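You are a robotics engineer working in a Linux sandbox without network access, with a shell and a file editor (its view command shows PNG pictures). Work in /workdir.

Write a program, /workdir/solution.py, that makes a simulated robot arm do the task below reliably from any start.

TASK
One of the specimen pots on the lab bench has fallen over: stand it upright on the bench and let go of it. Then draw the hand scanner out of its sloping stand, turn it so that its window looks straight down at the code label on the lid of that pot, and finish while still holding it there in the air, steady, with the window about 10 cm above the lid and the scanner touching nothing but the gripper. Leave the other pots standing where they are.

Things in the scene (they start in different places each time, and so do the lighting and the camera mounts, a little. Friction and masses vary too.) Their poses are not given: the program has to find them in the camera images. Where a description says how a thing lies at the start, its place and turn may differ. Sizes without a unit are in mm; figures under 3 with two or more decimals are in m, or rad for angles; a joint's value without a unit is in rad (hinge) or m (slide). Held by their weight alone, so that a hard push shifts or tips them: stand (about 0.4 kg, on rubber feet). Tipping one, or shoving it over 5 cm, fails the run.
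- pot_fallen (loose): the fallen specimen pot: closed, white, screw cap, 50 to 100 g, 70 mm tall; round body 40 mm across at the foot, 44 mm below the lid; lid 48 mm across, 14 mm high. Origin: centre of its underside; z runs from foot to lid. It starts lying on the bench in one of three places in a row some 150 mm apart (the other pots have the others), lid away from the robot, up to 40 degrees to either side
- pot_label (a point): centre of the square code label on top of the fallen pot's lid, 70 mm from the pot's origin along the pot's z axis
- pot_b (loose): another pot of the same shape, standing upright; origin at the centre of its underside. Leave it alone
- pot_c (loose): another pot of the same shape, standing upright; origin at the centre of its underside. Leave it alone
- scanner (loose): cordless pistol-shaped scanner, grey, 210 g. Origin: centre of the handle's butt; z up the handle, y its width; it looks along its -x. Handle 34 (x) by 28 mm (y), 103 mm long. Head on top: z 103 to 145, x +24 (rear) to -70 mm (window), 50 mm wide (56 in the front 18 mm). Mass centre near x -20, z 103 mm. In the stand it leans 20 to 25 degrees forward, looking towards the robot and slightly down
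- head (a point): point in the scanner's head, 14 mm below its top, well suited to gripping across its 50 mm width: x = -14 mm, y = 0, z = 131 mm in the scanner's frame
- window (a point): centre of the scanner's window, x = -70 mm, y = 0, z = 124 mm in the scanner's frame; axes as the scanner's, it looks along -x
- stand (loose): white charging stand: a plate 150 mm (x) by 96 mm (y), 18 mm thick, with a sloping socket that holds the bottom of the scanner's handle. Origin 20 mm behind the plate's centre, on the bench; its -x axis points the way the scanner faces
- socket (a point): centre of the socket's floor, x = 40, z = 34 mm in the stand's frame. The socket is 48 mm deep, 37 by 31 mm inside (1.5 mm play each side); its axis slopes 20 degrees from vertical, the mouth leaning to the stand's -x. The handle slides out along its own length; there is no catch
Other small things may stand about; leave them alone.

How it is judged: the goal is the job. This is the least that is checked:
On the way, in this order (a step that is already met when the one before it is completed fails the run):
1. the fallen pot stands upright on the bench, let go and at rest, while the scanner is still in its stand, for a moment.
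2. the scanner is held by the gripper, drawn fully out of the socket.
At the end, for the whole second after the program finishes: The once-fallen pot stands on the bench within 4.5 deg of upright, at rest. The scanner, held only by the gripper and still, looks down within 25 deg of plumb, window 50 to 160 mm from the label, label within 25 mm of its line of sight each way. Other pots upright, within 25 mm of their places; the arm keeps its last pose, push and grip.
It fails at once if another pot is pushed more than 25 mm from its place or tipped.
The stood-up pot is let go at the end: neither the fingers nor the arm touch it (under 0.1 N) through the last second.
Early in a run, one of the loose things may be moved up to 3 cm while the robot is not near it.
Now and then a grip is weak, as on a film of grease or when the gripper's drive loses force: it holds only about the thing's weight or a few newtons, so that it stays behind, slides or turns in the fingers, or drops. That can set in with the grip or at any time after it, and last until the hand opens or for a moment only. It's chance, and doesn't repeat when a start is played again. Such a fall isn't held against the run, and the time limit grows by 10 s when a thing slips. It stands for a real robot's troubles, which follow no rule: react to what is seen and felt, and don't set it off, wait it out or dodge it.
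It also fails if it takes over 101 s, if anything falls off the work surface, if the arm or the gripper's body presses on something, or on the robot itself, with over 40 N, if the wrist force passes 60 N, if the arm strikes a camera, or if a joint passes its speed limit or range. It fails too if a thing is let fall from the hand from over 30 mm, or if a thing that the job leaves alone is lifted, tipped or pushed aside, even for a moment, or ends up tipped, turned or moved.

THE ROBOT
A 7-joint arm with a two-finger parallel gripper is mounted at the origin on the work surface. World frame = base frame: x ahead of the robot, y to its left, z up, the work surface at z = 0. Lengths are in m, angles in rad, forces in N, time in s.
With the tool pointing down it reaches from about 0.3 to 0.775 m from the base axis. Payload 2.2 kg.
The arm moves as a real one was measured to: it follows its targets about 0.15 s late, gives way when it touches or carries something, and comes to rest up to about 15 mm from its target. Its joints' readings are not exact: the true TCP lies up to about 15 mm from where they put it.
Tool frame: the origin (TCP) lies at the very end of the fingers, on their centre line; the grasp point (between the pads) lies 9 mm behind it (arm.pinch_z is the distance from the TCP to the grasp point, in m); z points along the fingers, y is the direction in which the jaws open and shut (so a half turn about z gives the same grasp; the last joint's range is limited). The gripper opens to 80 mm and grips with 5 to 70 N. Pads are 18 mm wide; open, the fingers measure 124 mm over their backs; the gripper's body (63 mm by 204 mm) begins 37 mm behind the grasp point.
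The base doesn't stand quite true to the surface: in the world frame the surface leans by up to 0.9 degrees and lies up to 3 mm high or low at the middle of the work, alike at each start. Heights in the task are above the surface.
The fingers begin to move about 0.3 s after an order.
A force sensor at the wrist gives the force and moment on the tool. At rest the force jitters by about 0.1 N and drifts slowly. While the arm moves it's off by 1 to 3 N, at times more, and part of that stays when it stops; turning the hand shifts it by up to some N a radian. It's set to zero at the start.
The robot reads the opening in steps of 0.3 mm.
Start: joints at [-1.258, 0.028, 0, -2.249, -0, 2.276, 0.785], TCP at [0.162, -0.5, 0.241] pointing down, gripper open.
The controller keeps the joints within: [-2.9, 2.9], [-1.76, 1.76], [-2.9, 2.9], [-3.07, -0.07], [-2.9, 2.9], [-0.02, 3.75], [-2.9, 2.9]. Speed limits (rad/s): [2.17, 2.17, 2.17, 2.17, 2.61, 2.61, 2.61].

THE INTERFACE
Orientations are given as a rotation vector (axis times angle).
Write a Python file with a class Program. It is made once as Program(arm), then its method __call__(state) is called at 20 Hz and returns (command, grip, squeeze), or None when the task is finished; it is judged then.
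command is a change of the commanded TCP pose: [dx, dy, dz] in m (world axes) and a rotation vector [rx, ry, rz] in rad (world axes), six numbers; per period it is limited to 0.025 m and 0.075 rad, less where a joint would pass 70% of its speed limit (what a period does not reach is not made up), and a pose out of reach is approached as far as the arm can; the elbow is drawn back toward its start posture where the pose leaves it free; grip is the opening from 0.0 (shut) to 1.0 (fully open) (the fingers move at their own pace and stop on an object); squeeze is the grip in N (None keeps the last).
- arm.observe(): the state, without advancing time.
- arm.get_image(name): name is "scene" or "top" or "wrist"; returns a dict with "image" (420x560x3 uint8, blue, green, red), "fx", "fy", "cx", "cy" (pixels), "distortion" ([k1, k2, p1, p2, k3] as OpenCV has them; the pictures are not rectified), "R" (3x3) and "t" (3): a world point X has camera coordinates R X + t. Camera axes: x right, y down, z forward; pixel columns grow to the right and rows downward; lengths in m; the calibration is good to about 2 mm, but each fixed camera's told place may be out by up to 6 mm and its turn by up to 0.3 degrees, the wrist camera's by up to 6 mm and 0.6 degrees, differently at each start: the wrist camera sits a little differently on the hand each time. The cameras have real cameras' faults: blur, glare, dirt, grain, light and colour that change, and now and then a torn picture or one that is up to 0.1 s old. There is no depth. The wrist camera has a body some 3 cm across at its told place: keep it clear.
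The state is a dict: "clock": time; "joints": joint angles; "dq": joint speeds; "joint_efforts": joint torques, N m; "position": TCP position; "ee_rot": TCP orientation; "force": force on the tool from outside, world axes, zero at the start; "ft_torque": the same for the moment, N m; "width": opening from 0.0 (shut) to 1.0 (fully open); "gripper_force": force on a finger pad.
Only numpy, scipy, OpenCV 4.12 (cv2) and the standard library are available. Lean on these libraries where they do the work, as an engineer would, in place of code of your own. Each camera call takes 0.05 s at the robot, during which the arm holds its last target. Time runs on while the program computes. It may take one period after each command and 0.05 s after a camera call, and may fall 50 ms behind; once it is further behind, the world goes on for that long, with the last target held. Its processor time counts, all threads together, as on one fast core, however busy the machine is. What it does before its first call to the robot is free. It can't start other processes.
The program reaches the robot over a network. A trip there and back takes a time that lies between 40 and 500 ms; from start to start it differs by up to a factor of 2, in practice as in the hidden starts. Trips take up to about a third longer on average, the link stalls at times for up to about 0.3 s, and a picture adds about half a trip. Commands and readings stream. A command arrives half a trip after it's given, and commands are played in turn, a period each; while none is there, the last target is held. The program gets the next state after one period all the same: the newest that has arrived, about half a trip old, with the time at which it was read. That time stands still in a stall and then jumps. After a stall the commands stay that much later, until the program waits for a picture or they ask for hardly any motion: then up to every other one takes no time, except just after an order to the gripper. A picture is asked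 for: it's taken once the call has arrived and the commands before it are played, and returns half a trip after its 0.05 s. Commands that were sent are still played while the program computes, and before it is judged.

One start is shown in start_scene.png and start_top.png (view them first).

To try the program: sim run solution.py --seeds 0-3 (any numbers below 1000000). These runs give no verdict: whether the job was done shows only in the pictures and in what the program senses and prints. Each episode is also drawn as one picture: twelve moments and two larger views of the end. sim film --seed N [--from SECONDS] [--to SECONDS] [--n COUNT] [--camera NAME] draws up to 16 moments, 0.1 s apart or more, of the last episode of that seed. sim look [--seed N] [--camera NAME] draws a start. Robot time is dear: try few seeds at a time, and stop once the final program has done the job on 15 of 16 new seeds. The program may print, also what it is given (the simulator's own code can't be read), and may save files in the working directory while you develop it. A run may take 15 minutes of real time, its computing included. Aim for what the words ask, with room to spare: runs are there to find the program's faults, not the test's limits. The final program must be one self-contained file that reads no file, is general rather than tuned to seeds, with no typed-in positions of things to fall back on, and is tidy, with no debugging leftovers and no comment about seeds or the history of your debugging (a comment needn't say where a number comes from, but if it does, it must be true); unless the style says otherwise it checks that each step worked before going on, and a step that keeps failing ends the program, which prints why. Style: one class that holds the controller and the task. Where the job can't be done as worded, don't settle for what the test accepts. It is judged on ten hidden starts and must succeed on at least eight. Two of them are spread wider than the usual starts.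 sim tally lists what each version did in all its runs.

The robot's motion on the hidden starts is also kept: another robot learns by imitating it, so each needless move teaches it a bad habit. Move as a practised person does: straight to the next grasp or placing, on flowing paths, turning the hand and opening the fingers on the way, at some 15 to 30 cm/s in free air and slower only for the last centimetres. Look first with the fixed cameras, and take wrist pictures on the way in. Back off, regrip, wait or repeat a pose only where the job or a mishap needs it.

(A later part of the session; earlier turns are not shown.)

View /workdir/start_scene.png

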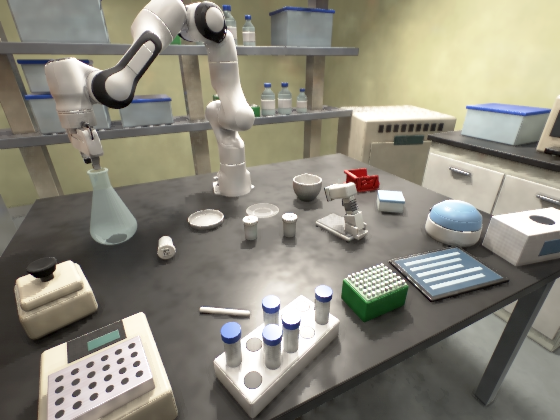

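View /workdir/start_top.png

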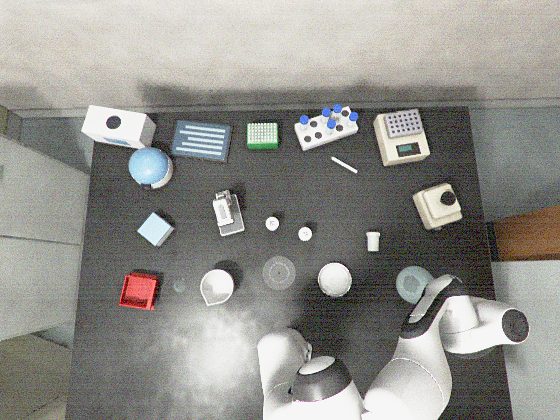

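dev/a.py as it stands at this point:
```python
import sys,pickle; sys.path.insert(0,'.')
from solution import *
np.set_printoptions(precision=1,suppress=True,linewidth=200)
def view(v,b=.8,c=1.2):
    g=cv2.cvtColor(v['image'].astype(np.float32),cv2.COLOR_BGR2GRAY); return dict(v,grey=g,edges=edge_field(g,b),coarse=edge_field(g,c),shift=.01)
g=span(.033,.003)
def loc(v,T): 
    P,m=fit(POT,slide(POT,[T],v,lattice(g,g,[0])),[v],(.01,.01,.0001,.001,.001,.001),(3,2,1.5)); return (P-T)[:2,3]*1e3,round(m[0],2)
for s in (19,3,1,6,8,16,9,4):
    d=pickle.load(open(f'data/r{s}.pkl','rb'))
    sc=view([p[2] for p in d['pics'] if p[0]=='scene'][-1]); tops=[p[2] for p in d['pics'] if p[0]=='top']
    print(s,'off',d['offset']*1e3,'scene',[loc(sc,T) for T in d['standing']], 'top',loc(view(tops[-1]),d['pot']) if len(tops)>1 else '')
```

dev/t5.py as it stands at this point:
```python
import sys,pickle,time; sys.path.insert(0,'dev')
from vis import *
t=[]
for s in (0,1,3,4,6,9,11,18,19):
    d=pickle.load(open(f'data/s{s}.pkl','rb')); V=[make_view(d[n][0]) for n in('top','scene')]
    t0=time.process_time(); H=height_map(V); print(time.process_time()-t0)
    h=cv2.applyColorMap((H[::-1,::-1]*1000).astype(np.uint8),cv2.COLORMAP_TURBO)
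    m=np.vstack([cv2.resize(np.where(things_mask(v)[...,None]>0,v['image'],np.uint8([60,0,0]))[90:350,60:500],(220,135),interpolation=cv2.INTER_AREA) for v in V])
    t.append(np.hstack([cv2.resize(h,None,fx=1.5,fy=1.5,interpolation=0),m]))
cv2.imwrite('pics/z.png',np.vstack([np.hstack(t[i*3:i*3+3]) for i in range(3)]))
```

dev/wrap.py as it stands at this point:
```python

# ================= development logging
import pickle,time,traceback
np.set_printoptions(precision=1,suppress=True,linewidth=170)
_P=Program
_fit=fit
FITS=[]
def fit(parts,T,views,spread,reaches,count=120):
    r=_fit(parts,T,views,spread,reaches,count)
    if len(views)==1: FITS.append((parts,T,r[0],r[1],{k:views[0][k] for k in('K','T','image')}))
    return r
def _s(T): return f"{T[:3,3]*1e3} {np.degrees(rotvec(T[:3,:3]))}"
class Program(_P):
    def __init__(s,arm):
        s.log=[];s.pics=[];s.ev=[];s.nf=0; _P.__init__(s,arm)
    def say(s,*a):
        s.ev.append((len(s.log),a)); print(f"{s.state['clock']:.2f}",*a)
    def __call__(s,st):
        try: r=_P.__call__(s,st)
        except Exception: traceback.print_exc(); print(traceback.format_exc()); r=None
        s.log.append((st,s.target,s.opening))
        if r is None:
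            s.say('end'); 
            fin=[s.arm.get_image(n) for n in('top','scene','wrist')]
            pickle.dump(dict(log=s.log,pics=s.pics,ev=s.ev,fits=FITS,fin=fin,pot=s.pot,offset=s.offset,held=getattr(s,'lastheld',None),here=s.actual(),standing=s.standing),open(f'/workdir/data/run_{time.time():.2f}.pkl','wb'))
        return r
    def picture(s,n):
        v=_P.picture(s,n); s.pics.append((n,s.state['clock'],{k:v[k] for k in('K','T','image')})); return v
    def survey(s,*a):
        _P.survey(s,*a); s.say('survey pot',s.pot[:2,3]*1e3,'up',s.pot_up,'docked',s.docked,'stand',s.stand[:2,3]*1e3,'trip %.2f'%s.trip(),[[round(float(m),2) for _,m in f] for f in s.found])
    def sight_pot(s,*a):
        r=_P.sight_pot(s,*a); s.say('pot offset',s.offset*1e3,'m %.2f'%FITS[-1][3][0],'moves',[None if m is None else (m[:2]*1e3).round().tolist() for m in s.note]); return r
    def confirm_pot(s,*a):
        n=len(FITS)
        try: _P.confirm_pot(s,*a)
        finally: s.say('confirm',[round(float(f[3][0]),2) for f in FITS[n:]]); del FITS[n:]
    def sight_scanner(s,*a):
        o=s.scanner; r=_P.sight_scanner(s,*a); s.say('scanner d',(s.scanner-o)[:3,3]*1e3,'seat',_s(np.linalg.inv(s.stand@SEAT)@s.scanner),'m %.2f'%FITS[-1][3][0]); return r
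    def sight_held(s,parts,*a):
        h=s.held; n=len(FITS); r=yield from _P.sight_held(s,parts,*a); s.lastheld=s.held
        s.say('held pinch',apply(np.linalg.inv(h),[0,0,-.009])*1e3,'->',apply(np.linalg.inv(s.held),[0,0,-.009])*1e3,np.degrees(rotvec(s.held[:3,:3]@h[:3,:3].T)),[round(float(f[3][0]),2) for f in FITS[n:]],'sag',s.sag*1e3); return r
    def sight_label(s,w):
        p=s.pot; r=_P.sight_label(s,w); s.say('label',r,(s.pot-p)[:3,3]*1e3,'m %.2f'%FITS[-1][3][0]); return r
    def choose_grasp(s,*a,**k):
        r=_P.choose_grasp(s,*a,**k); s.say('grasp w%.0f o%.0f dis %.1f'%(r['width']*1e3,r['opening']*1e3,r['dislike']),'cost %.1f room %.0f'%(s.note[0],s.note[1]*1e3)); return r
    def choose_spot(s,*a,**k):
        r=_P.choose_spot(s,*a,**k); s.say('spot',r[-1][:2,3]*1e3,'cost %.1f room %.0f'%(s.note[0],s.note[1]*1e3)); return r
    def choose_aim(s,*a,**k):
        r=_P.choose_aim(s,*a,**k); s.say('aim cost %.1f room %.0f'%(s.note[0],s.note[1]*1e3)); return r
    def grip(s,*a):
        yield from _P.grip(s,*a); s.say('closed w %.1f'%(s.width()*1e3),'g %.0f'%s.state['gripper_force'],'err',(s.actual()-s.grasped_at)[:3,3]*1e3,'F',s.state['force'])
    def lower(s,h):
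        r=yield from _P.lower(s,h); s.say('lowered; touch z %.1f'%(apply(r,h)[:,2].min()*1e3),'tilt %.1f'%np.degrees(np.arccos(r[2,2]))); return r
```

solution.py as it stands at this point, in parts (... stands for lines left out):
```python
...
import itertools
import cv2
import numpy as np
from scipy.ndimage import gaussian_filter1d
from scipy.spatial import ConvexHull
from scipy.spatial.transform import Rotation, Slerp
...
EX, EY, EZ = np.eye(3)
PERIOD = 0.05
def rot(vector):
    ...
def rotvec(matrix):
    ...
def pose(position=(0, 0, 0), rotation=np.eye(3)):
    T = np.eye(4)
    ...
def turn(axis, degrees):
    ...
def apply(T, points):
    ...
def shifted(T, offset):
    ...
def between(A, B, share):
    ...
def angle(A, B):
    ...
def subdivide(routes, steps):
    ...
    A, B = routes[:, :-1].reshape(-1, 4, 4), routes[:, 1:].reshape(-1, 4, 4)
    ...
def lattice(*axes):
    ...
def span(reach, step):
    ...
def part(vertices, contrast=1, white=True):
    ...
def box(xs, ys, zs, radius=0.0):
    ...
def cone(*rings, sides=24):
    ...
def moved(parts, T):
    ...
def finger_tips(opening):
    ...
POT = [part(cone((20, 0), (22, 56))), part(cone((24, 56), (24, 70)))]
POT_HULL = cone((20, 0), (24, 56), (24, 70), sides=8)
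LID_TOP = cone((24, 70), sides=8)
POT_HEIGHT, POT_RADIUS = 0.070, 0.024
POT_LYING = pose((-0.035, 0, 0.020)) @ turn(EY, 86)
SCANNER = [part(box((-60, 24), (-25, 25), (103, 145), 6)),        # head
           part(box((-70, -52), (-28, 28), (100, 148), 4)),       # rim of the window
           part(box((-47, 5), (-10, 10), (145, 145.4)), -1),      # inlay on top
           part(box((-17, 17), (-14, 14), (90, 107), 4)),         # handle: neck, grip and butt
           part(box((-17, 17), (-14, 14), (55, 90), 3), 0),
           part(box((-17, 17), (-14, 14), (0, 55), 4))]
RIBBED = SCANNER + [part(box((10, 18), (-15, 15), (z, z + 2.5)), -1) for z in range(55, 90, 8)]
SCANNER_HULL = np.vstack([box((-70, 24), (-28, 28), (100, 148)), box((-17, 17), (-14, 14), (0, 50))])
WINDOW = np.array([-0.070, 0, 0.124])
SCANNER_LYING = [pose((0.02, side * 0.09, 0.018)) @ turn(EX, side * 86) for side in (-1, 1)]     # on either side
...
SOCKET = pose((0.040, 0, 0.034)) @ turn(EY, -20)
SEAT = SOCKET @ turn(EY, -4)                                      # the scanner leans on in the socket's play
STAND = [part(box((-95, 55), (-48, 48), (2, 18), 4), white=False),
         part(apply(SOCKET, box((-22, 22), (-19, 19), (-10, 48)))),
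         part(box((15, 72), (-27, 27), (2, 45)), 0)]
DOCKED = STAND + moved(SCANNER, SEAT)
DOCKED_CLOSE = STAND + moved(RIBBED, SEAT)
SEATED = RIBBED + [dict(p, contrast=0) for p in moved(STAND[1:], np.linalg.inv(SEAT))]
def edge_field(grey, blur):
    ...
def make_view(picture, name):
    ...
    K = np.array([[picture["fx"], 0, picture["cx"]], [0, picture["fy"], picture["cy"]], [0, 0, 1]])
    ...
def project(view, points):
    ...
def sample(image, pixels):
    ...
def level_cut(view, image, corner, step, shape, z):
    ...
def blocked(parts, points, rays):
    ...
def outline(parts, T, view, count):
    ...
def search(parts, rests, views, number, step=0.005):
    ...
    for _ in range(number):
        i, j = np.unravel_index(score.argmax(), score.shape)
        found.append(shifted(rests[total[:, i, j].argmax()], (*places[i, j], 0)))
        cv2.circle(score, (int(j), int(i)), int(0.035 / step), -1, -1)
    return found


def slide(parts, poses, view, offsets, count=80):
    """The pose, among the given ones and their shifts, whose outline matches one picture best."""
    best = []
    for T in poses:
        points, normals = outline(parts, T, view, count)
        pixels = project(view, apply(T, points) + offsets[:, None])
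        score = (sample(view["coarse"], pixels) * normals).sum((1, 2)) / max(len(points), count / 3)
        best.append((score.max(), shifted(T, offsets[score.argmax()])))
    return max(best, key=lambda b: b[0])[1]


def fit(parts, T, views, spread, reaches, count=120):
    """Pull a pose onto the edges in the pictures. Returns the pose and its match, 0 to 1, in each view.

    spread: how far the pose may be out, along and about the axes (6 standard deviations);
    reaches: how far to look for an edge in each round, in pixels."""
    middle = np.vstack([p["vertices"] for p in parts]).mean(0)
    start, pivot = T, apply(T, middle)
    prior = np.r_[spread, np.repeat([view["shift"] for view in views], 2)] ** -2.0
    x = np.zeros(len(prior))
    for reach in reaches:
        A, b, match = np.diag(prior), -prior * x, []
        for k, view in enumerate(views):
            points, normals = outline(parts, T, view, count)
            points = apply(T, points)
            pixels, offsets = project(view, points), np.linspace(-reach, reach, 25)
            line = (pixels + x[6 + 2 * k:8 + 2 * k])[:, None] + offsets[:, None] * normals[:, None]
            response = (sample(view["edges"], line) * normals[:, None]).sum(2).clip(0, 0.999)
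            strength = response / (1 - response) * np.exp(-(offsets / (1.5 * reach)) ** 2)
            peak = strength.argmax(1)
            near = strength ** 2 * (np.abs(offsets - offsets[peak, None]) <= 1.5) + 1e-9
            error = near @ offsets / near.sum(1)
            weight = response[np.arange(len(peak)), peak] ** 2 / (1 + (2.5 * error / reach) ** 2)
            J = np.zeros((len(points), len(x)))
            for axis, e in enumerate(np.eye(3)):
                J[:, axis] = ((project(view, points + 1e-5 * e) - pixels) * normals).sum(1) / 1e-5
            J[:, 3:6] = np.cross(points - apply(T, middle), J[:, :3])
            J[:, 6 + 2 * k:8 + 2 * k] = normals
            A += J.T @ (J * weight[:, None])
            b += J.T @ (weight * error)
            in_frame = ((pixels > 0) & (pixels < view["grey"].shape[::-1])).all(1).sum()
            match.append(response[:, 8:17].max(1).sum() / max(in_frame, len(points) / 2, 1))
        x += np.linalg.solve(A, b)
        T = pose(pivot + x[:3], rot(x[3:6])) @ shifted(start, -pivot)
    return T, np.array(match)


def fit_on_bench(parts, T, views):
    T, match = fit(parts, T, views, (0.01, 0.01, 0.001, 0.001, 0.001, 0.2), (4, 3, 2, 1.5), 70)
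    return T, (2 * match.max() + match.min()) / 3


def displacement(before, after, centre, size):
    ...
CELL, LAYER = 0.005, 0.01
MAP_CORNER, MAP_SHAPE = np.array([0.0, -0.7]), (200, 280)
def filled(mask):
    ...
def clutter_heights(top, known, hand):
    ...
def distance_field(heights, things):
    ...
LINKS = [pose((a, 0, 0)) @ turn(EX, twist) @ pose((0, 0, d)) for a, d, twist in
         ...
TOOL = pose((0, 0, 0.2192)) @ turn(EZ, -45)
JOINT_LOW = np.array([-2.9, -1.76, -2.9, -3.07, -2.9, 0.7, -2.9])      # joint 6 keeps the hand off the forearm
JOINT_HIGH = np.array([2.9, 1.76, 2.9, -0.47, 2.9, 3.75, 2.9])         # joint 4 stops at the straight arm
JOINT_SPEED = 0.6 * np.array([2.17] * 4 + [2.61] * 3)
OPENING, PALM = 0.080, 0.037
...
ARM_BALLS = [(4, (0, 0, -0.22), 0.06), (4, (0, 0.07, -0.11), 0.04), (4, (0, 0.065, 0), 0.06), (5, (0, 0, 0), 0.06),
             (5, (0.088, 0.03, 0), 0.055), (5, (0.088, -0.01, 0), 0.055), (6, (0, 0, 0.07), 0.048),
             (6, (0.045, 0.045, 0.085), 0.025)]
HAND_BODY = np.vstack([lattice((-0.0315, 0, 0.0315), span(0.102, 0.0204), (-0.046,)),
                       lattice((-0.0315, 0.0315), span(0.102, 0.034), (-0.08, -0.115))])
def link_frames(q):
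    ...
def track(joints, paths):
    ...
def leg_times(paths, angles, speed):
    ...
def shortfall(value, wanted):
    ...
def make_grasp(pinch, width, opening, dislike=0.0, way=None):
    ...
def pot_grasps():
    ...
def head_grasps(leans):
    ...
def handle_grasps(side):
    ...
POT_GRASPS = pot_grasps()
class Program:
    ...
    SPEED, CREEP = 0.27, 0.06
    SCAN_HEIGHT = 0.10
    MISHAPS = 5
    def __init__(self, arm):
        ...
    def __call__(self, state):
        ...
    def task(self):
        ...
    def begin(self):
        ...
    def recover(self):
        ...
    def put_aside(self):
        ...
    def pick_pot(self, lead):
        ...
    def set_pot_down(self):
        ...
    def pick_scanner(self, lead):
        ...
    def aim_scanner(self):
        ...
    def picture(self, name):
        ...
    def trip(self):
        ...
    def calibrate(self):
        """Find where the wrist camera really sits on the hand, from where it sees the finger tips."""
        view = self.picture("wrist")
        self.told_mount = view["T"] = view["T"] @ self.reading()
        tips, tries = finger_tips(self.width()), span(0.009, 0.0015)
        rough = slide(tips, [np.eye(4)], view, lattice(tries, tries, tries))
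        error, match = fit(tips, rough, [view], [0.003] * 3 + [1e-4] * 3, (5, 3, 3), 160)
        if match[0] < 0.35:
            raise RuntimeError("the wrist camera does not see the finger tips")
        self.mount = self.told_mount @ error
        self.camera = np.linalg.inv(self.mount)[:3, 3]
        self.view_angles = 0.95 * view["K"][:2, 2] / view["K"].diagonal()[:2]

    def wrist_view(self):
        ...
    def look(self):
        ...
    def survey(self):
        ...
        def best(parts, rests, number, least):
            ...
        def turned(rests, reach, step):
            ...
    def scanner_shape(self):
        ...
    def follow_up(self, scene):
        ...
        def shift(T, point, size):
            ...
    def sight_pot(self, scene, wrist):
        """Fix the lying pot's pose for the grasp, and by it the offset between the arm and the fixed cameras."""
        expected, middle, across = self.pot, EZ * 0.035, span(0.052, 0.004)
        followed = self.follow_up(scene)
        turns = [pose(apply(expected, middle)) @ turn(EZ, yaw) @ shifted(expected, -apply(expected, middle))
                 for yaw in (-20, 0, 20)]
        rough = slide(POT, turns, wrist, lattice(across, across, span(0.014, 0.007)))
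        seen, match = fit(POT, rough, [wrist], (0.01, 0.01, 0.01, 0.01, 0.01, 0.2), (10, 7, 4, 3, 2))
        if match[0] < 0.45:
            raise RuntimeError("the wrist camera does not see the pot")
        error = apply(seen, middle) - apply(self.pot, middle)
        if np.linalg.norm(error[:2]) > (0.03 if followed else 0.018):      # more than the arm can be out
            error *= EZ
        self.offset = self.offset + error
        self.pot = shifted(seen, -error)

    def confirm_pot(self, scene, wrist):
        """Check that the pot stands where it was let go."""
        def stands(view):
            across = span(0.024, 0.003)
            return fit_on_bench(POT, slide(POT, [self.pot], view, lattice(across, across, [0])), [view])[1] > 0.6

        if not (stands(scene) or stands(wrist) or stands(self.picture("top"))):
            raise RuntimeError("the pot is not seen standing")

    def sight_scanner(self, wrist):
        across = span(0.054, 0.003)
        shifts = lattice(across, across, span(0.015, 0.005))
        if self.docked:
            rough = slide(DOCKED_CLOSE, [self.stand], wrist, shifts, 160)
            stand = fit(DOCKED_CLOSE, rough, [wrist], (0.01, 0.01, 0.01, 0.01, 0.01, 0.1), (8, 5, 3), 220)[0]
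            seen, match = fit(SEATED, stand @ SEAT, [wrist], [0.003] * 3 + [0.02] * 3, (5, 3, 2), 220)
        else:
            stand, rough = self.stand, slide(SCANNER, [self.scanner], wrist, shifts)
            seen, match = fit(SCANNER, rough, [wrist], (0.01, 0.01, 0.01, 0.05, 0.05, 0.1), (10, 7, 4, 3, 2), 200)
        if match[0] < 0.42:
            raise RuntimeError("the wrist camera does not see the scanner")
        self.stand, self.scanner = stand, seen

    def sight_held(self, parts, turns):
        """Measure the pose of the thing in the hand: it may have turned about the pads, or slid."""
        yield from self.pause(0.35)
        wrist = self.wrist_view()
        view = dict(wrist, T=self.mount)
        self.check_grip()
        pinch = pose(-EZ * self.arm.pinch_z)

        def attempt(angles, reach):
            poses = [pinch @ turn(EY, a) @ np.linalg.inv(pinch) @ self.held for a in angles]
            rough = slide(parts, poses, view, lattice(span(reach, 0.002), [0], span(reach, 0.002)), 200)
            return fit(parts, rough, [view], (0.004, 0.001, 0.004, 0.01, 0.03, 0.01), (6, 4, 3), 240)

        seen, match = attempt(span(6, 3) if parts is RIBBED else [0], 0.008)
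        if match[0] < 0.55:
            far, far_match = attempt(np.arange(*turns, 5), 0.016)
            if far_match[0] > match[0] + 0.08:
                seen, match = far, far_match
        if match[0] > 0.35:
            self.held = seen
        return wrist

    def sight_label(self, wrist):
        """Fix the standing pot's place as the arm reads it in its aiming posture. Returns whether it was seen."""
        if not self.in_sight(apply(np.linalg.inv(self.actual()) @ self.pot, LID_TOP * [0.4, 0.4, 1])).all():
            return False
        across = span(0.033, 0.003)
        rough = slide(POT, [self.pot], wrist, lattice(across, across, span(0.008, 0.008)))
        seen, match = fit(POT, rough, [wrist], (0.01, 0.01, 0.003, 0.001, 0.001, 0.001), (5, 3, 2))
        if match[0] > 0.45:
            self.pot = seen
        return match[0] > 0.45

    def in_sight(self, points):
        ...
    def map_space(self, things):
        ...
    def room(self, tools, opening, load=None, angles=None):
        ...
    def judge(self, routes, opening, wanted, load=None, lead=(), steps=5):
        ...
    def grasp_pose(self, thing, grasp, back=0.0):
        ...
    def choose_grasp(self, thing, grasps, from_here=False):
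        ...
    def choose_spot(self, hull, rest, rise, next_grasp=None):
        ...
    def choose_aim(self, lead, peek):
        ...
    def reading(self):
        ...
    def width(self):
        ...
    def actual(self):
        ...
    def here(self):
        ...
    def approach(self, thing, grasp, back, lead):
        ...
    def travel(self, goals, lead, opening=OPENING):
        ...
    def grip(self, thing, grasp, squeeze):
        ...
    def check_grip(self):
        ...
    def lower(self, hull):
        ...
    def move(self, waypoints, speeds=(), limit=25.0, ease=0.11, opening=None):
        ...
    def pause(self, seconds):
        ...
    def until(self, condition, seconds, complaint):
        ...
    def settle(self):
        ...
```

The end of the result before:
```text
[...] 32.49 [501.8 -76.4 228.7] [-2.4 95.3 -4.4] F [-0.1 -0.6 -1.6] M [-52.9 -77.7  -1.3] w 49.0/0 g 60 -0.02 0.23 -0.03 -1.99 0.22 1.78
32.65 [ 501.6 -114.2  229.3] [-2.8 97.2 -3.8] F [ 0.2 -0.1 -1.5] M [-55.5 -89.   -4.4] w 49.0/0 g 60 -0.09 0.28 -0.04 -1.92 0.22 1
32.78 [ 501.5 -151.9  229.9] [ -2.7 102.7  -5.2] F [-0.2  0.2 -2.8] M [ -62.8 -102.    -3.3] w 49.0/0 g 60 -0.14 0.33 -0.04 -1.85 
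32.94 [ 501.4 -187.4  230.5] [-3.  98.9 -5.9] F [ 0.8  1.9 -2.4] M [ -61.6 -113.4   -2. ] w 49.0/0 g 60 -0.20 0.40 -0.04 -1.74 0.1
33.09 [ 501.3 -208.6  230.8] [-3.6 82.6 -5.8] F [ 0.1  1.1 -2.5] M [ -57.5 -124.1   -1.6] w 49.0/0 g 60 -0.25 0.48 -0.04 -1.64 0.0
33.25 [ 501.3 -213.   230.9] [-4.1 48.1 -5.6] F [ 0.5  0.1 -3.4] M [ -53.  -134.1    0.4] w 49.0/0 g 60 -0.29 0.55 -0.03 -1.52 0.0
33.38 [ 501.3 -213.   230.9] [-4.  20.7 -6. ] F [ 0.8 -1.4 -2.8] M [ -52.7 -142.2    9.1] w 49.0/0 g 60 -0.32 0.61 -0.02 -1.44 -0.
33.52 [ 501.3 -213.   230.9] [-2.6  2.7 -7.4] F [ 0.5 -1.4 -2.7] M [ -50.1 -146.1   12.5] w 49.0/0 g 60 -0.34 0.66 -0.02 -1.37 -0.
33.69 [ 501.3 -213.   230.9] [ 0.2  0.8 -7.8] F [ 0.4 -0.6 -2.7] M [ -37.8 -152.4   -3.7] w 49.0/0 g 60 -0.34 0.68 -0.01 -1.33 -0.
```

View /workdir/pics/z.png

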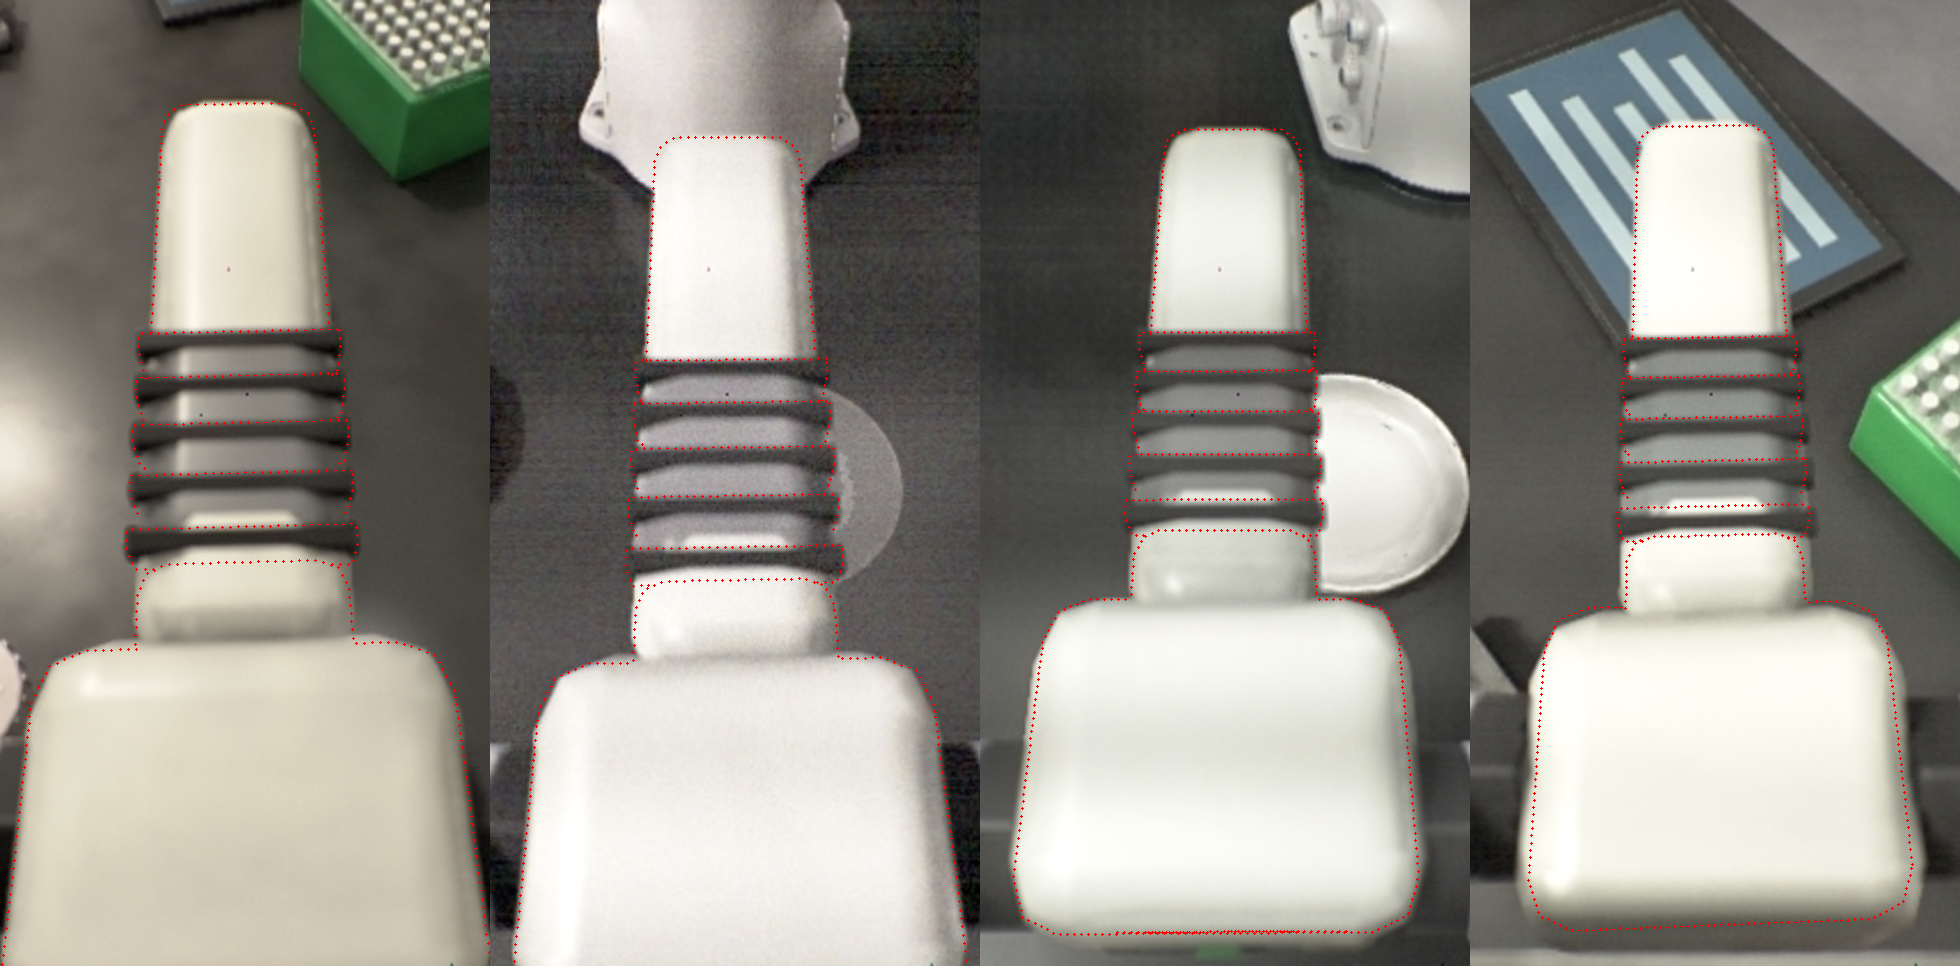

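```bash
cd /workdir; cat > dev/t7.py <<'E'
import sys,pickle,glob,time; sys.path.insert(0,'.')
from solution import *
np.set_printoptions(precision=1,suppress=True,linewidth=200)
def view(v,c):
    g=cv2.cvtColor(v['image'].astype(np.float32),cv2.COLOR_BGR2GRAY); return dict(v,grey=g,edges=edge_field(g,1.2),coarse=edge_field(g,c),shift=.2)
def slide2(parts,T,v,offsets,count,tol,key='coarse'):
    points,normals=outline(parts,T,v,count)
    r=(sample(v[key],project(v,apply(T,points)+offsets[:,None]))*normals).sum(2)
    sc=np.maximum(r,-tol*r).mean(1); return shifted(T,offsets[sc.argmax()])
rng=np.random.default_rng(0); rs=np.random.default_rng(1)
a=span(.054,.003); L=lattice(a,a,span(.015,.005)); f=span(.012,.002); L2=lattice(f,f,f)
for fn in sorted(glob.glob('data/r[0-9]*.pkl')):
    d=pickle.load(open(fn,'rb')); F=[x for x in d['fits'] if len(x[0])==len(DOCKED_CLOSE)]
    _,_,T,m,v0=F[0]; out=[]
    for tol,c,second in((0,3,0),(.6,3,0),(.6,2,0),(.6,3,1)):
        v=view(v0,c); res=[]; t0=time.process_time()
        for k in range(3):
            rng=np.random.default_rng(k)
            T0=shifted(T@turn(EZ,rng.normal()*1.5),rng.uniform(-1,1,3)*[.025,.025,.008])
            r=slide2(DOCKED_CLOSE,T0,v,L,160,tol)
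            if second: r=slide2(DOCKED_CLOSE,r,v,L2,200,tol,'edges')
            st=fit(DOCKED_CLOSE,r,[v],(.01,.01,.01,.01,.01,.1),(8,5,3) if not second else (5,3,3),220)[0]
            S,m=fit(SEATED,st@SEAT,[v],[.003]*3+[.02]*3,(5,3,2),220)
            res.append('%.0f/%.2f'%(np.linalg.norm(apply(S,EZ*.125)-apply(T@SEAT,EZ*.125))*1e3,m[0]))
        out.append(' '.join(res)+' %.2fs'%((time.process_time()-t0)/3))
    print(fn[5:8],' | '.join(out))
E
OMP_NUM_THREADS=1 python3 dev/t7.py
```

```text
r1. 0/0.56 0/0.56 0/0.56 0.15s | 0/0.56 0/0.56 0/0.56 0.15s | 0/0.56 0/0.56 0/0.56 0.12s | 0/0.57 0/0.56 0/0.56 0.14s
r13 1/0.72 1/0.72 1/0.72 0.12s | 1/0.72 1/0.72 1/0.72 0.14s | 1/0.72 1/0.72 1/0.72 0.14s | 1/0.72 1/0.72 1/0.72 0.15s
r16 1/0.65 1/0.65 1/0.65 0.14s | 1/0.65 1/0.65 1/0.65 0.12s | 1/0.65 1/0.65 1/0.65 0.14s | 1/0.65 1/0.65 1/0.65 0.16s
r19 1/0.71 1/0.71 1/0.71 0.14s | 1/0.71 1/0.71 1/0.71 0.15s | 1/0.71 1/0.71 1/0.71 0.13s | 1/0.71 1/0.71 1/0.71 0.16s
r3. 0/0.74 0/0.75 0/0.75 0.14s | 0/0.74 0/0.75 0/0.75 0.14s | 0/0.74 0/0.75 0/0.75 0.13s | 0/0.74 0/0.74 0/0.75 0.17s
r30 1/0.73 1/0.73 1/0.73 0.14s | 1/0.73 1/0.73 1/0.73 0.14s | 1/0.73 1/0.73 1/0.73 0.14s | 1/0.73 1/0.73 1/0.73 0.16s
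r31 0/0.66 1/0.66 1/0.66 0.13s | 1/0.66 0/0.66 1/0.66 0.13s | 0/0.66 1/0.66 1/0.66 0.15s | 1/0.66 1/0.66 1/0.66 0.17s
r32 0/0.72 0/0.72 0/0.72 0.14s | 0/0.72 0/0.72 0/0.72 0.13s | 0/0.72 0/0.72 0/0.72 0.12s | 0/0.72 0/0.72 0/0.72 0.14s
r33 15/0.61 15/0.60 15/0.60 0.14s | 15/0.61 15/0.60 15/0.60 0.13s | 15/0.61 15/0.60 15/0.60 0.12s | 15/0.60 15/0.60 15/0.60 0.17s
r34 1/0.78 1/0.78 1/0.78 0.14s | 1/0.78 1/0.78 1/0.78 0.13s | 1/0.78 1/0.78 1/0.78 0.14s | 1/0.78 1/0.78 1/0.78 0.16s
r4. 0/0.57 0/0.56 0/0.56 0.14s | 0/0.57 0/0.56 0/0.56 0.13s | 0/0.57 0/0.56 0/0.56 0.14s | 0/0.56 0/0.56 0/0.56 0.16s
r6. 0/0.55 1/0.55 1/0.55 0.14s | 0/0.55 1/0.55 1/0.55 0.14s | 0/0.55 1/0.55 1/0.55 0.14s | 0/0.55 0/0.55 1/0.55 0.16s
r8. 0/0.67 1/0.67 0/0.67 0.13s | 0/0.67 1/0.67 0/0.67 0.13s | 0/0.67 1/0.67 0/0.67 0.14s | 0/0.67 0/0.67 0/0.67 0.14s
r9. 0/0.66 0/0.66 0/0.66 0.12s | 0/0.66 0/0.66 0/0.66 0.14s | 0/0.66 0/0.66 0/0.66 0.14s | 0/0.66 0/0.66 0/0.66 0.17s
```

```bash
cd /workdir; cat > dev/a.py <<'E'
exec(open('dev/t7.py').read().split('for fn in')[0])
d=pickle.load(open('data/r33.pkl','rb')); _,T0,T,m,v0=[x for x in d['fits'] if len(x[0])==len(DOCKED_CLOSE)][0]; v=view(v0,3)
r=slide2(DOCKED_CLOSE,T,v,L,160,0); st,m2=fit(DOCKED_CLOSE,r,[v],(.01,.01,.01,.01,.01,.1),(8,5,3),220)
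for X in (T0,T,r,st): print(X[:3,3]*1e3,np.degrees(rotvec(X[:3,:3])))
print(m*100,m2*100)
t=[]
for X in (T0,st):
    im=cv2.resize(v['image'],None,fx=3,fy=3)
    for q in project(v,apply(X,outline(DOCKED_CLOSE,X,v,600)[0])): cv2.circle(im,tuple(np.rint(q*3+1).astype(int)),1,(0,0,255),-1)
    t.append(im[:900,400:1000])
cv2.imwrite('pics/z.png',np.hstack(t))
E
python3 dev/a.py
```

View /workdir/pics/z.png

```text
[514.6 164.6  15. ] [ 0. -0. -1.]
[511.7 166.    8. ] [ 0.  -0.4 -2.4]
[502.7 166.    3. ] [ 0.  -0.4 -2.4]
[502.5 166.1  -1.2] [-0.8 -1.3 -2.6]
[49.] [65.]
```

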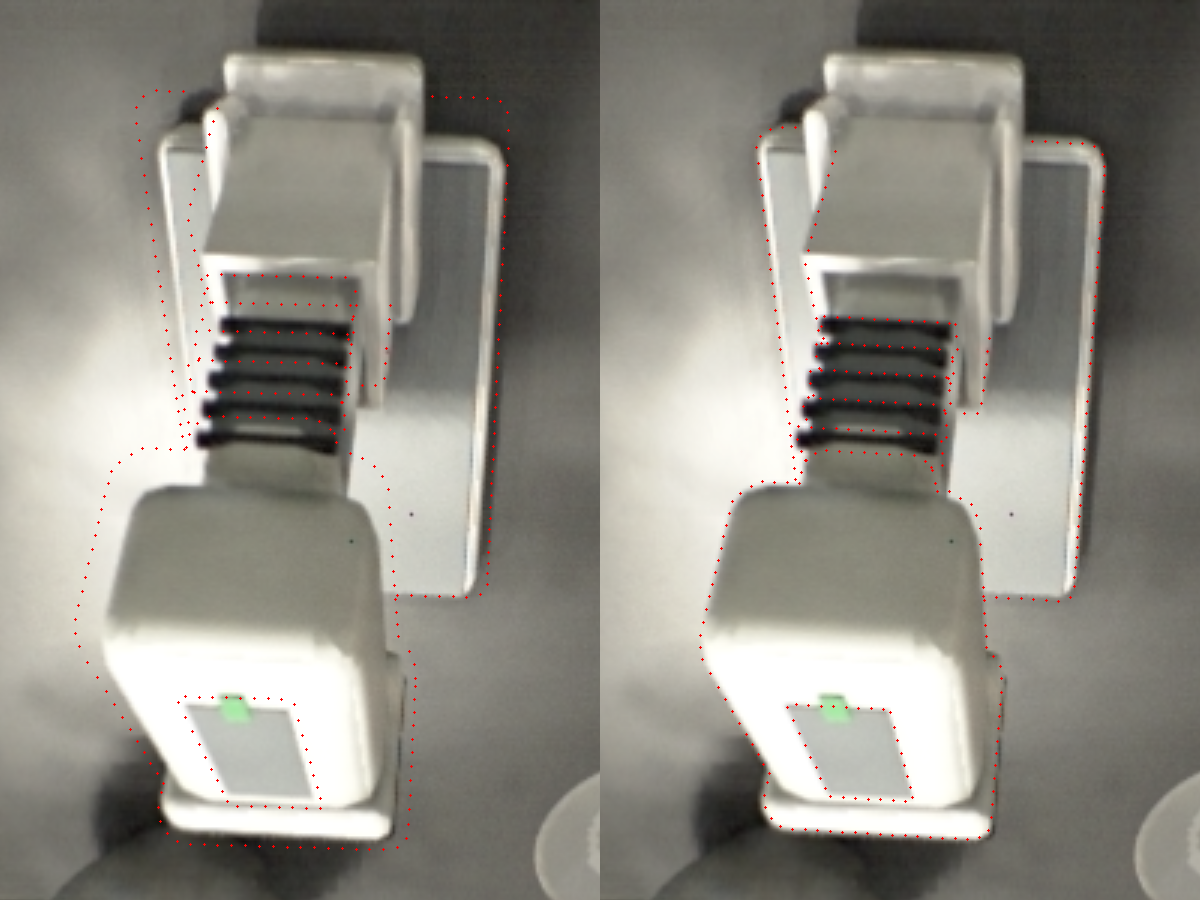

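```bash
cd /workdir; python3 - <<'E'
s=open('solution.py').read()
s=s.replace('''def slide(parts, poses''','''def agreement(edges, normals):
    """How well edges agree with outline normals. Glare can turn an edge's contrast round, so that counts too."""
    along = edges[..., 0] * normals[..., 0] + edges[..., 1] * normals[..., 1]
    return np.maximum(along, -0.6 * along)


def slide(parts, poses''')
s=s.replace('''(sample(view["coarse"], pixels) * normals).sum((1, 2)) / max''','''agreement(sample(view["coarse"], pixels), normals).sum(1) / max''')
s=s.replace('''response = (sample(view["edges"], line) * normals[:, None]).sum(2).clip(0, 0.999)''','''response = agreement(sample(view["edges"], line), normals[:, None]).clip(0, 0.999)''')
s=s.replace('''        across = span(0.054, 0.003)
        shifts = lattice(across, across, span(0.015, 0.005))
        if self.docked:
            rough = slide(DOCKED_CLOSE, [self.stand], wrist, shifts, 160)
''','''        across = span(0.054, 0.003)
        shifts = lattice(across, across, span(0.012, 0.006))
        if self.docked:
            rough = slide(DOCKED_CLOSE, [self.stand], wrist, shifts, 160)
            rough = slide(DOCKED_CLOSE, [rough @ turn(EZ, yaw) for yaw in span(6, 2)], wrist,
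                          lattice(*[span(0.012, 0.003)] * 3), 200)
''')
open('solution.py','w').write(s)
E
cat > dev/t7.py <<'E'
import sys,pickle,glob,time; sys.path.insert(0,'.')
from solution import *
import solution as so
np.set_printoptions(precision=1,suppress=True,linewidth=200)
def view(v,c=3):
    g=cv2.cvtColor(v['image'].astype(np.float32),cv2.COLOR_BGR2GRAY); return dict(v,grey=g,edges=edge_field(g,1.2),coarse=edge_field(g,c),shift=.2)
M=[]; _f=so.fit
def f2(*a): r=_f(*a); M.append(r[1][0]); return r
so.fit=f2
p=Program.__new__(Program); p.docked=True; p.follow_up=lambda s:True
for fn in sorted(glob.glob('data/r[0-9]*.pkl')):
    d=pickle.load(open(fn,'rb')); F=[x for x in d['fits'] if len(x[0])==len(DOCKED_CLOSE)]
    if not F: continue
    _,_,T,m,v0=F[0]; v=view(v0); res=[]; t0=time.process_time()
    if 'r33' in fn and T[2,3]>.005: T=shifted(T,[-.009,0,-.009])
    for k in range(4):
        rng=np.random.default_rng(k); p.stand=shifted(T@turn(EZ,rng.normal()*3),rng.uniform(-1,1,3)*[.035,.035,.01])
        try: p.sight_scanner(v)
        except RuntimeError: pass
        res.append('%.0f/%.2f'%(np.linalg.norm(apply(p.scanner,EZ*.125)-apply(T@SEAT,EZ*.125))*1e3,M[-1]))
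    t1=time.process_time(); _,_,T,m,v0=d['fits'][1]; v=view(v0); r2=[]
    for k in range(4):
        rng=np.random.default_rng(k); p.pot=shifted(T@turn(EX,rng.normal()*8),rng.uniform(-1,1,3)*[.03,.03,.01]); p.offset=np.zeros(3)
        try: p.sight_pot(None,v)
        except RuntimeError: pass
        r2.append('%.1f/%.2f'%(np.linalg.norm(apply(p.pot,EZ*.04)+p.offset-apply(T,EZ*.04))*1e3,M[-1]))
    print(fn[5:8],*res,'%.2fs'%((t1-t0)/4),'| pot',*r2,'%.2fs'%((time.process_time()-t1)/4))
E
OMP_NUM_THREADS=1 python3 dev/t7.py;  OMP_NUM_THREADS=1 python3 dev/off.py | grep '^[0-9]'
```

```text
r1. 0/0.64 0/0.64 0/0.64 0/0.64 0.16s | pot 0.2/0.81 0.2/0.81 0.2/0.81 0.2/0.81 0.06s
r13 1/0.75 1/0.75 1/0.75 1/0.75 0.14s | pot 0.3/0.86 0.3/0.87 0.3/0.86 0.3/0.87 0.06s
r16 1/0.70 1/0.70 1/0.70 1/0.70 0.12s | pot 0.2/0.81 0.2/0.81 33.1/0.70 0.1/0.81 0.04s
r19 1/0.72 1/0.72 1/0.72 1/0.72 0.11s | pot 0.0/0.89 0.0/0.89 0.1/0.89 0.1/0.89 0.05s
r3. 0/0.77 0/0.77 0/0.77 0/0.77 0.11s | pot 0.2/0.91 0.2/0.91 0.3/0.91 0.2/0.91 0.04s
r30 1/0.74 1/0.74 1/0.74 1/0.74 0.15s | pot 0.3/0.79 0.3/0.79 0.3/0.79 0.3/0.79 0.05s
r31 1/0.71 0/0.71 0/0.71 1/0.71 0.13s | pot 0.4/0.82 0.3/0.82 0.4/0.82 0.3/0.82 0.06s
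r32 0/0.74 0/0.74 0/0.74 0/0.74 0.12s | pot 0.2/0.85 0.2/0.85 0.2/0.85 0.1/0.85 0.05s
r33 4/0.68 4/0.68 4/0.68 4/0.68 0.13s | pot 0.2/0.71 0.2/0.71 0.2/0.71 0.2/0.71 0.06s
r34 1/0.79 1/0.79 1/0.79 1/0.79 0.14s | pot 24.9/0.55 0.2/0.70 0.1/0.70 0.2/0.70 0.06s
r4. 0/0.64 0/0.64 0/0.64 0/0.64 0.13s | pot 0.2/0.79 0.2/0.79 0.2/0.79 0.2/0.79 0.06s
r6. 1/0.58 0/0.58 1/0.58 0/0.58 0.13s | pot 0.1/0.67 0.1/0.67 0.0/0.67 0.1/0.67 0.07s
r8. 1/0.71 0/0.71 1/0.71 0/0.71 0.15s | pot 0.1/0.90 0.1/0.90 0.0/0.90 0.1/0.90 0.07s
r9. 1/0.69 0/0.69 1/0.69 1/0.69 0.14s | pot 0.3/0.74 0.3/0.74 36.4/0.61 0.1/0.74 0.07s
0 0.41s [0.68] [0.87 0.86 0.8  0.6  0.57 0.56 0.54 0.53] [] [0.5  0.12]
1 0.38s [0.66 0.46] [0.8  0.77 0.76 0.57 0.56 0.54 0.52] [] [ 0.39 -0.24]
2 0.35s [0.77 0.49] [0.87 0.86 0.86 0.64 0.64 0.61 0.59 0.58] [] [ 0.53 -0.2 ]
3 0.50s [0.75 0.46] [0.88 0.88 0.85 0.65 0.65 0.61] [] [ 0.52 -0.43]
4 0.50s [0.79 0.56] [0.82 0.78 0.76 0.63 0.59 0.54 0.52] [] [ 0.51 -0.22]
5 0.50s [0.63] [0.85 0.85 0.83 0.6  0.6  0.59 0.53 0.5 ] [] [0.43 0.1 ]
6 0.31s [0.73 0.48] [0.83 0.74 0.73 0.58 0.57 0.57 0.55 0.54] [] [0.47 0.05]
7 0.38s [0.8  0.43] [0.88 0.87 0.86 0.6  0.6  0.57 0.57 0.55] [] [0.58 0.07]
8 0.48s [0.82] [0.87 0.86 0.83 0.62 0.61 0.59 0.57 0.54] [] [ 0.46 -0.14]
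9 0.46s [0.57] [0.82 0.82 0.78 0.63 0.6  0.58 0.56] [] [0.58 0.07]
10 0.46s [0.69 0.46] [0.84 0.81 0.78 0.61 0.6  0.6  0.58] [] [0.5  0.01]
11 0.49s [0.7  0.45] [0.83 0.8  0.73 0.64 0.61 0.57 0.56 0.52 0.5 ] [] [ 0.56 -0.11]
12 0.48s [0.81 0.64] [0.88 0.85 0.82 0.68 0.66 0.63 0.6  0.54] [] [0.62 0.11]
13 0.42s [0.73 0.55] [0.86 0.84 0.84 0.63 0.6  0.6  0.59 0.52] [] [0.47 0.05]
14 0.47s [0.8  0.66] [0.88 0.87 0.86 0.62 0.6  0.58] [] [ 0.43 -0.28]
15 0.51s [0.84 0.64] [0.89 0.86 0.84 0.63 0.62 0.6  0.6  0.55] [] [ 0.48 -0.25]
16 0.48s [0.79 0.43] [0.81 0.8  0.76 0.62 0.59 0.58 0.56] [] [ 0.45 -0.09]
17 0.42s [0.7  0.46] [0.88 0.87 0.86 0.62 0.61 0.59 0.58 0.5 ] [] [ 0.42 -0.2 ]
18 0.50s [0.66 0.47] [0.8  0.79 0.75 0.56 0.55 0.53] [] [ 0.54 -0.09]
19 0.30s [0.83 0.5 ] [0.88 0.86 0.72 0.62 0.6  0.59 0.56 0.53] [] [ 0.36 -0.41]
20 0.38s [0.76] [0.85 0.84 0.77 0.63 0.59 0.58 0.57] [] [ 0.39 -0.18]
21 0.31s [0.77] [0.86 0.85 0.82 0.63 0.58 0.57 0.51 0.51] [] [0.62 0.04]
22 0.50s [0.79 0.45] [0.88 0.86 0.86 0.64 0.64 0.62 0.56 0.54] [] [0.6  0.04]
23 0.47s [0.84 0.53] [0.9  0.89 0.83 0.66 0.64 0.6  0.59 0.57] [] [ 0.51 -0.08]
```

```bash
cd /workdir; python3 - <<'E'
s=open('solution.py').read()
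a=s.index("def slide(parts"); b=s.index("def fit(parts")
s=s[:a]+'''def slide(parts, poses, view, offsets, count=80, number=1):
    """The best few distinct poses, among the given ones and their shifts, by their outline's match with a picture."""
    scores = []
    for T in poses:
        points, normals = outline(parts, T, view, count)
        pixels = project(view, apply(T, points) + offsets[:, None])
        scores.append(agreement(sample(view["coarse"], pixels), normals).sum(1) / max(len(points), count / 3))
    scores, found = np.array(scores), []
    for _ in range(number):
        i, j = np.unravel_index(scores.argmax(), scores.shape)
        found.append(shifted(poses[i], offsets[j]))
        scores[:, np.linalg.norm(offsets - offsets[j], axis=1) < 0.009] = -1
    return found


'''+s[b:]
s=s.replace('''def fit_on_bench(''','''def best_fit(parts, guesses, view, spread, reaches, count=120):
    """The best of the fits to one picture from several guesses, and its match."""
    T, match = max((fit(parts, T, [view], spread, reaches, count) for T in guesses), key=lambda f: f[1][0])
    return T, match[0]


def fit_on_bench(''')
s=s.replace("error, match = fit(tips, rough, [view], [0.003] * 3 + [1e-4] * 3, (5, 3, 3), 160)\n        if match[0] < 0.35","error, match = best_fit(tips, rough, view, [0.003] * 3 + [1e-4] * 3, (5, 3, 3), 160)\n        if match < 0.4")
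s=s.replace('''        rough = slide(POT, turns, wrist, lattice(across, across, span(0.014, 0.007)))
        seen, match = fit(POT, rough, [wrist], (0.01, 0.01, 0.01, 0.01, 0.01, 0.2), (10, 7, 4, 3, 2))
        if match[0] < 0.45:''','''        rough = slide(POT, turns, wrist, lattice(across, across, span(0.015, 0.005)), number=5)
        seen, match = best_fit(POT, rough, wrist, (0.01, 0.01, 0.01, 0.01, 0.01, 0.2), (10, 7, 4, 3, 2))
        if match < 0.58:''').replace("EZ * 0.035, span(0.052, 0.004)","EZ * 0.035, span(0.051, 0.003)")
s=s.replace("return fit_on_bench(POT, slide(POT, [self.pot], view, lattice(across, across, [0])), [view])[1] > 0.6","return fit_on_bench(POT, slide(POT, [self.pot], view, lattice(across, across, [0]))[0], [view])[1] > 0.62")
a=s.index("            rough = slide(DOCKED_CLOSE, [self.stand]"); b=s.index("        self.stand, self.scanner = stand, seen")
s=s[:a]+'''            rough = slide(DOCKED_CLOSE, [self.stand], wrist, shifts, 160)[0]
            rough = slide(DOCKED_CLOSE, [rough @ turn(EZ, yaw) for yaw in span(6, 2)], wrist,
                          lattice(*[span(0.012, 0.003)] * 3), 200, number=2)
            stand, _ = best_fit(DOCKED_CLOSE, rough, wrist, (0.01, 0.01, 0.01, 0.01, 0.01, 0.1), (8, 5, 3), 220)
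            seen, match = best_fit(SEATED, [stand @ SEAT], wrist, [0.003] * 3 + [0.02] * 3, (5, 3, 2), 220)
        else:
            stand, rough = self.stand, slide(SCANNER, [self.scanner], wrist, shifts, number=4)
            seen, match = best_fit(SCANNER, rough, wrist, (0.01, 0.01, 0.01, 0.05, 0.05, 0.1), (10, 7, 4, 3, 2), 200)
        if match < 0.5:
            raise RuntimeError("the wrist camera does not see the scanner")
'''+s[b:]
a=s.index("            rough = slide(parts, poses, view, lattice(span(reach"); b=s.index("        return wrist\n")
s=s[:a]+'''            rough = slide(parts, poses, view, lattice(span(reach, 0.002), [0], span(reach, 0.002)), 200, number=2)
            return best_fit(parts, rough, view, (0.003, 0.001, 0.003, 0.01, 0.03, 0.01), (6, 4, 3), 240)

        seen, match = attempt(span(6, 3) if parts is RIBBED else [0], 0.012 if parts is RIBBED else 0.006)
        if match < 0.7:
            far, far_match = attempt(np.arange(*turns, 5), 0.016)
            if far_match > match + 0.06:
                seen, match = far, far_match
        if match > 0.45:
            self.held = seen
'''+s[b:]
s=s.replace('''        rough = slide(POT, [self.pot], wrist, lattice(across, across, span(0.008, 0.008)))
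        seen, match = fit(POT, rough, [wrist], (0.01, 0.01, 0.003, 0.001, 0.001, 0.001), (5, 3, 2))
        if match[0] > 0.45:
            self.pot = seen
        return match[0] > 0.45''','''        rough = slide(POT, [self.pot], wrist, lattice(across, across, span(0.008, 0.008)), number=3)
        seen, match = best_fit(POT, rough, wrist, (0.01, 0.01, 0.003, 0.001, 0.001, 0.001), (5, 3, 2))
        if match > 0.55:
            self.pot = seen
        return match > 0.55''')
open('solution.py','w').write(s)
w=open('dev/wrap.py').read()
a=w.index("_fit=fit"); b=w.index("def _s(")
w=w[:a]+'''_bf=best_fit
FITS=[]
def best_fit(parts,g,view,*a):
    r=_bf(parts,g,view,*a); FITS.append((parts,g[0],r[0],[r[1]],{k:view[k] for k in('K','T','image')})); return r
'''+w[b:]
a=w.index("    def confirm_pot"); b=w.index("    def sight_scanner")
w=w[:a]+w[b:]
w=w.replace("o=s.scanner; r=_P.sight_scanner(s,*a); s.say(","o=s.scanner\n        try: _P.sight_scanner(s,*a)\n        finally: s.say(").replace("""'m %.2f'%FITS[-1][3][0]); return r
    def sight_held""","""'m %.2f'%FITS[-1][3][0])
    def sight_held""")
w=w.replace("        s.log.append((st","        if s.held is not None and (st['gripper_force']<.5*s.squeeze)!=getattr(s,'wk',False): s.wk=not getattr(s,'wk',False); s.say('WEAK' if s.wk else 'firm','%.1f'%st['gripper_force'])\n        s.log.append((st")
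open('dev/wrap.py','w').write(w)
E
sed -i 's/^M=\[\]; _f=so.fit/M=[]; _f=so.best_fit/; s/M.append(r\[1\]\[0\])/M.append(r[1])/; s/^so.fit=f2/so.best_fit=f2/; s/range(4)/range(8)/g; s,/4),/8),g' dev/t7.py; OMP_NUM_THREADS=1 python3 dev/t7.py
```

```text
r1. 0/0.64 0/0.64 0/0.64 0/0.64 0/0.64 0/0.64 0/0.64 0/0.64 0.17s | pot 0.2/0.81 0.2/0.81 0.2/0.81 0.3/0.81 0.2/0.81 0.3/0.81 0.3/0.81 0.2/0.81 0.15s
r13 1/0.75 1/0.75 1/0.75 1/0.75 1/0.75 1/0.75 1/0.75 1/0.75 0.13s | pot 0.3/0.86 0.3/0.87 0.4/0.86 0.4/0.87 0.5/0.87 0.3/0.87 0.3/0.87 0.4/0.86 0.18s
r16 1/0.70 1/0.70 1/0.70 1/0.70 1/0.70 1/0.70 1/0.70 1/0.70 0.18s | pot 0.1/0.81 0.2/0.81 0.2/0.81 0.0/0.81 0.1/0.81 0.1/0.81 0.1/0.80 0.2/0.81 0.19s
r19 1/0.72 1/0.72 1/0.72 1/0.72 1/0.72 1/0.72 1/0.72 1/0.72 0.13s | pot 0.1/0.89 0.1/0.89 0.5/0.89 0.1/0.89 0.0/0.89 0.1/0.89 0.1/0.89 0.0/0.89 0.20s
r3. 0/0.77 0/0.77 0/0.77 0/0.77 0/0.77 0/0.77 0/0.77 0/0.76 0.19s | pot 0.3/0.91 0.3/0.91 0.3/0.91 0.2/0.91 0.3/0.91 0.4/0.91 0.5/0.91 0.3/0.91 0.18s
r30 1/0.73 1/0.74 1/0.74 1/0.74 1/0.74 1/0.73 1/0.74 1/0.74 0.17s | pot 0.4/0.79 0.3/0.79 0.3/0.79 0.3/0.79 0.3/0.79 0.3/0.79 0.3/0.79 0.4/0.79 0.18s
r31 1/0.71 1/0.71 1/0.71 1/0.71 0/0.71 1/0.71 0/0.71 1/0.71 0.18s | pot 0.3/0.83 0.4/0.82 0.4/0.82 0.4/0.82 0.4/0.82 0.3/0.82 0.3/0.83 0.7/0.83 0.15s
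r32 0/0.74 0/0.74 0/0.74 0/0.74 0/0.74 0/0.74 0/0.74 0/0.74 0.15s | pot 0.2/0.85 0.2/0.85 0.2/0.85 0.1/0.85 0.1/0.85 0.2/0.85 0.2/0.85 0.1/0.85 0.15s
r33 4/0.68 4/0.68 4/0.68 4/0.68 4/0.68 4/0.68 4/0.68 4/0.68 0.17s | pot 0.2/0.71 0.2/0.71 0.3/0.71 0.5/0.71 0.3/0.71 0.3/0.71 0.2/0.71 0.4/0.71 0.16s
r34 1/0.79 1/0.79 1/0.79 1/0.79 1/0.79 1/0.79 1/0.79 1/0.79 0.16s | pot 0.0/0.70 0.1/0.70 0.7/0.71 0.1/0.70 0.1/0.70 0.1/0.70 0.1/0.71 0.2/0.71 0.17s
r4. 0/0.64 0/0.64 0/0.64 0/0.64 0/0.64 0/0.64 0/0.64 0/0.64 0.16s | pot 0.3/0.79 0.3/0.79 0.3/0.79 0.3/0.79 0.3/0.79 0.3/0.79 0.4/0.79 0.3/0.79 0.19s
r6. 0/0.58 1/0.59 0/0.58 0/0.58 0/0.58 0/0.58 0/0.58 0/0.58 0.18s | pot 0.0/0.67 0.1/0.67 0.1/0.67 0.6/0.68 0.7/0.67 0.7/0.67 0.1/0.68 0.4/0.68 0.18s
r8. 1/0.71 1/0.71 1/0.71 0/0.71 0/0.71 1/0.71 0/0.71 1/0.71 0.14s | pot 0.1/0.90 0.2/0.91 0.1/0.90 0.0/0.90 0.0/0.91 0.1/0.91 0.1/0.90 0.1/0.90 0.19s
r9. 1/0.69 0/0.69 1/0.69 1/0.69 1/0.69 1/0.70 1/0.69 1/0.69 0.16s | pot 0.2/0.74 0.4/0.74 0.3/0.74 0.2/0.74 0.3/0.74 0.3/0.74 0.2/0.73 0.2/0.74 0.19s
```

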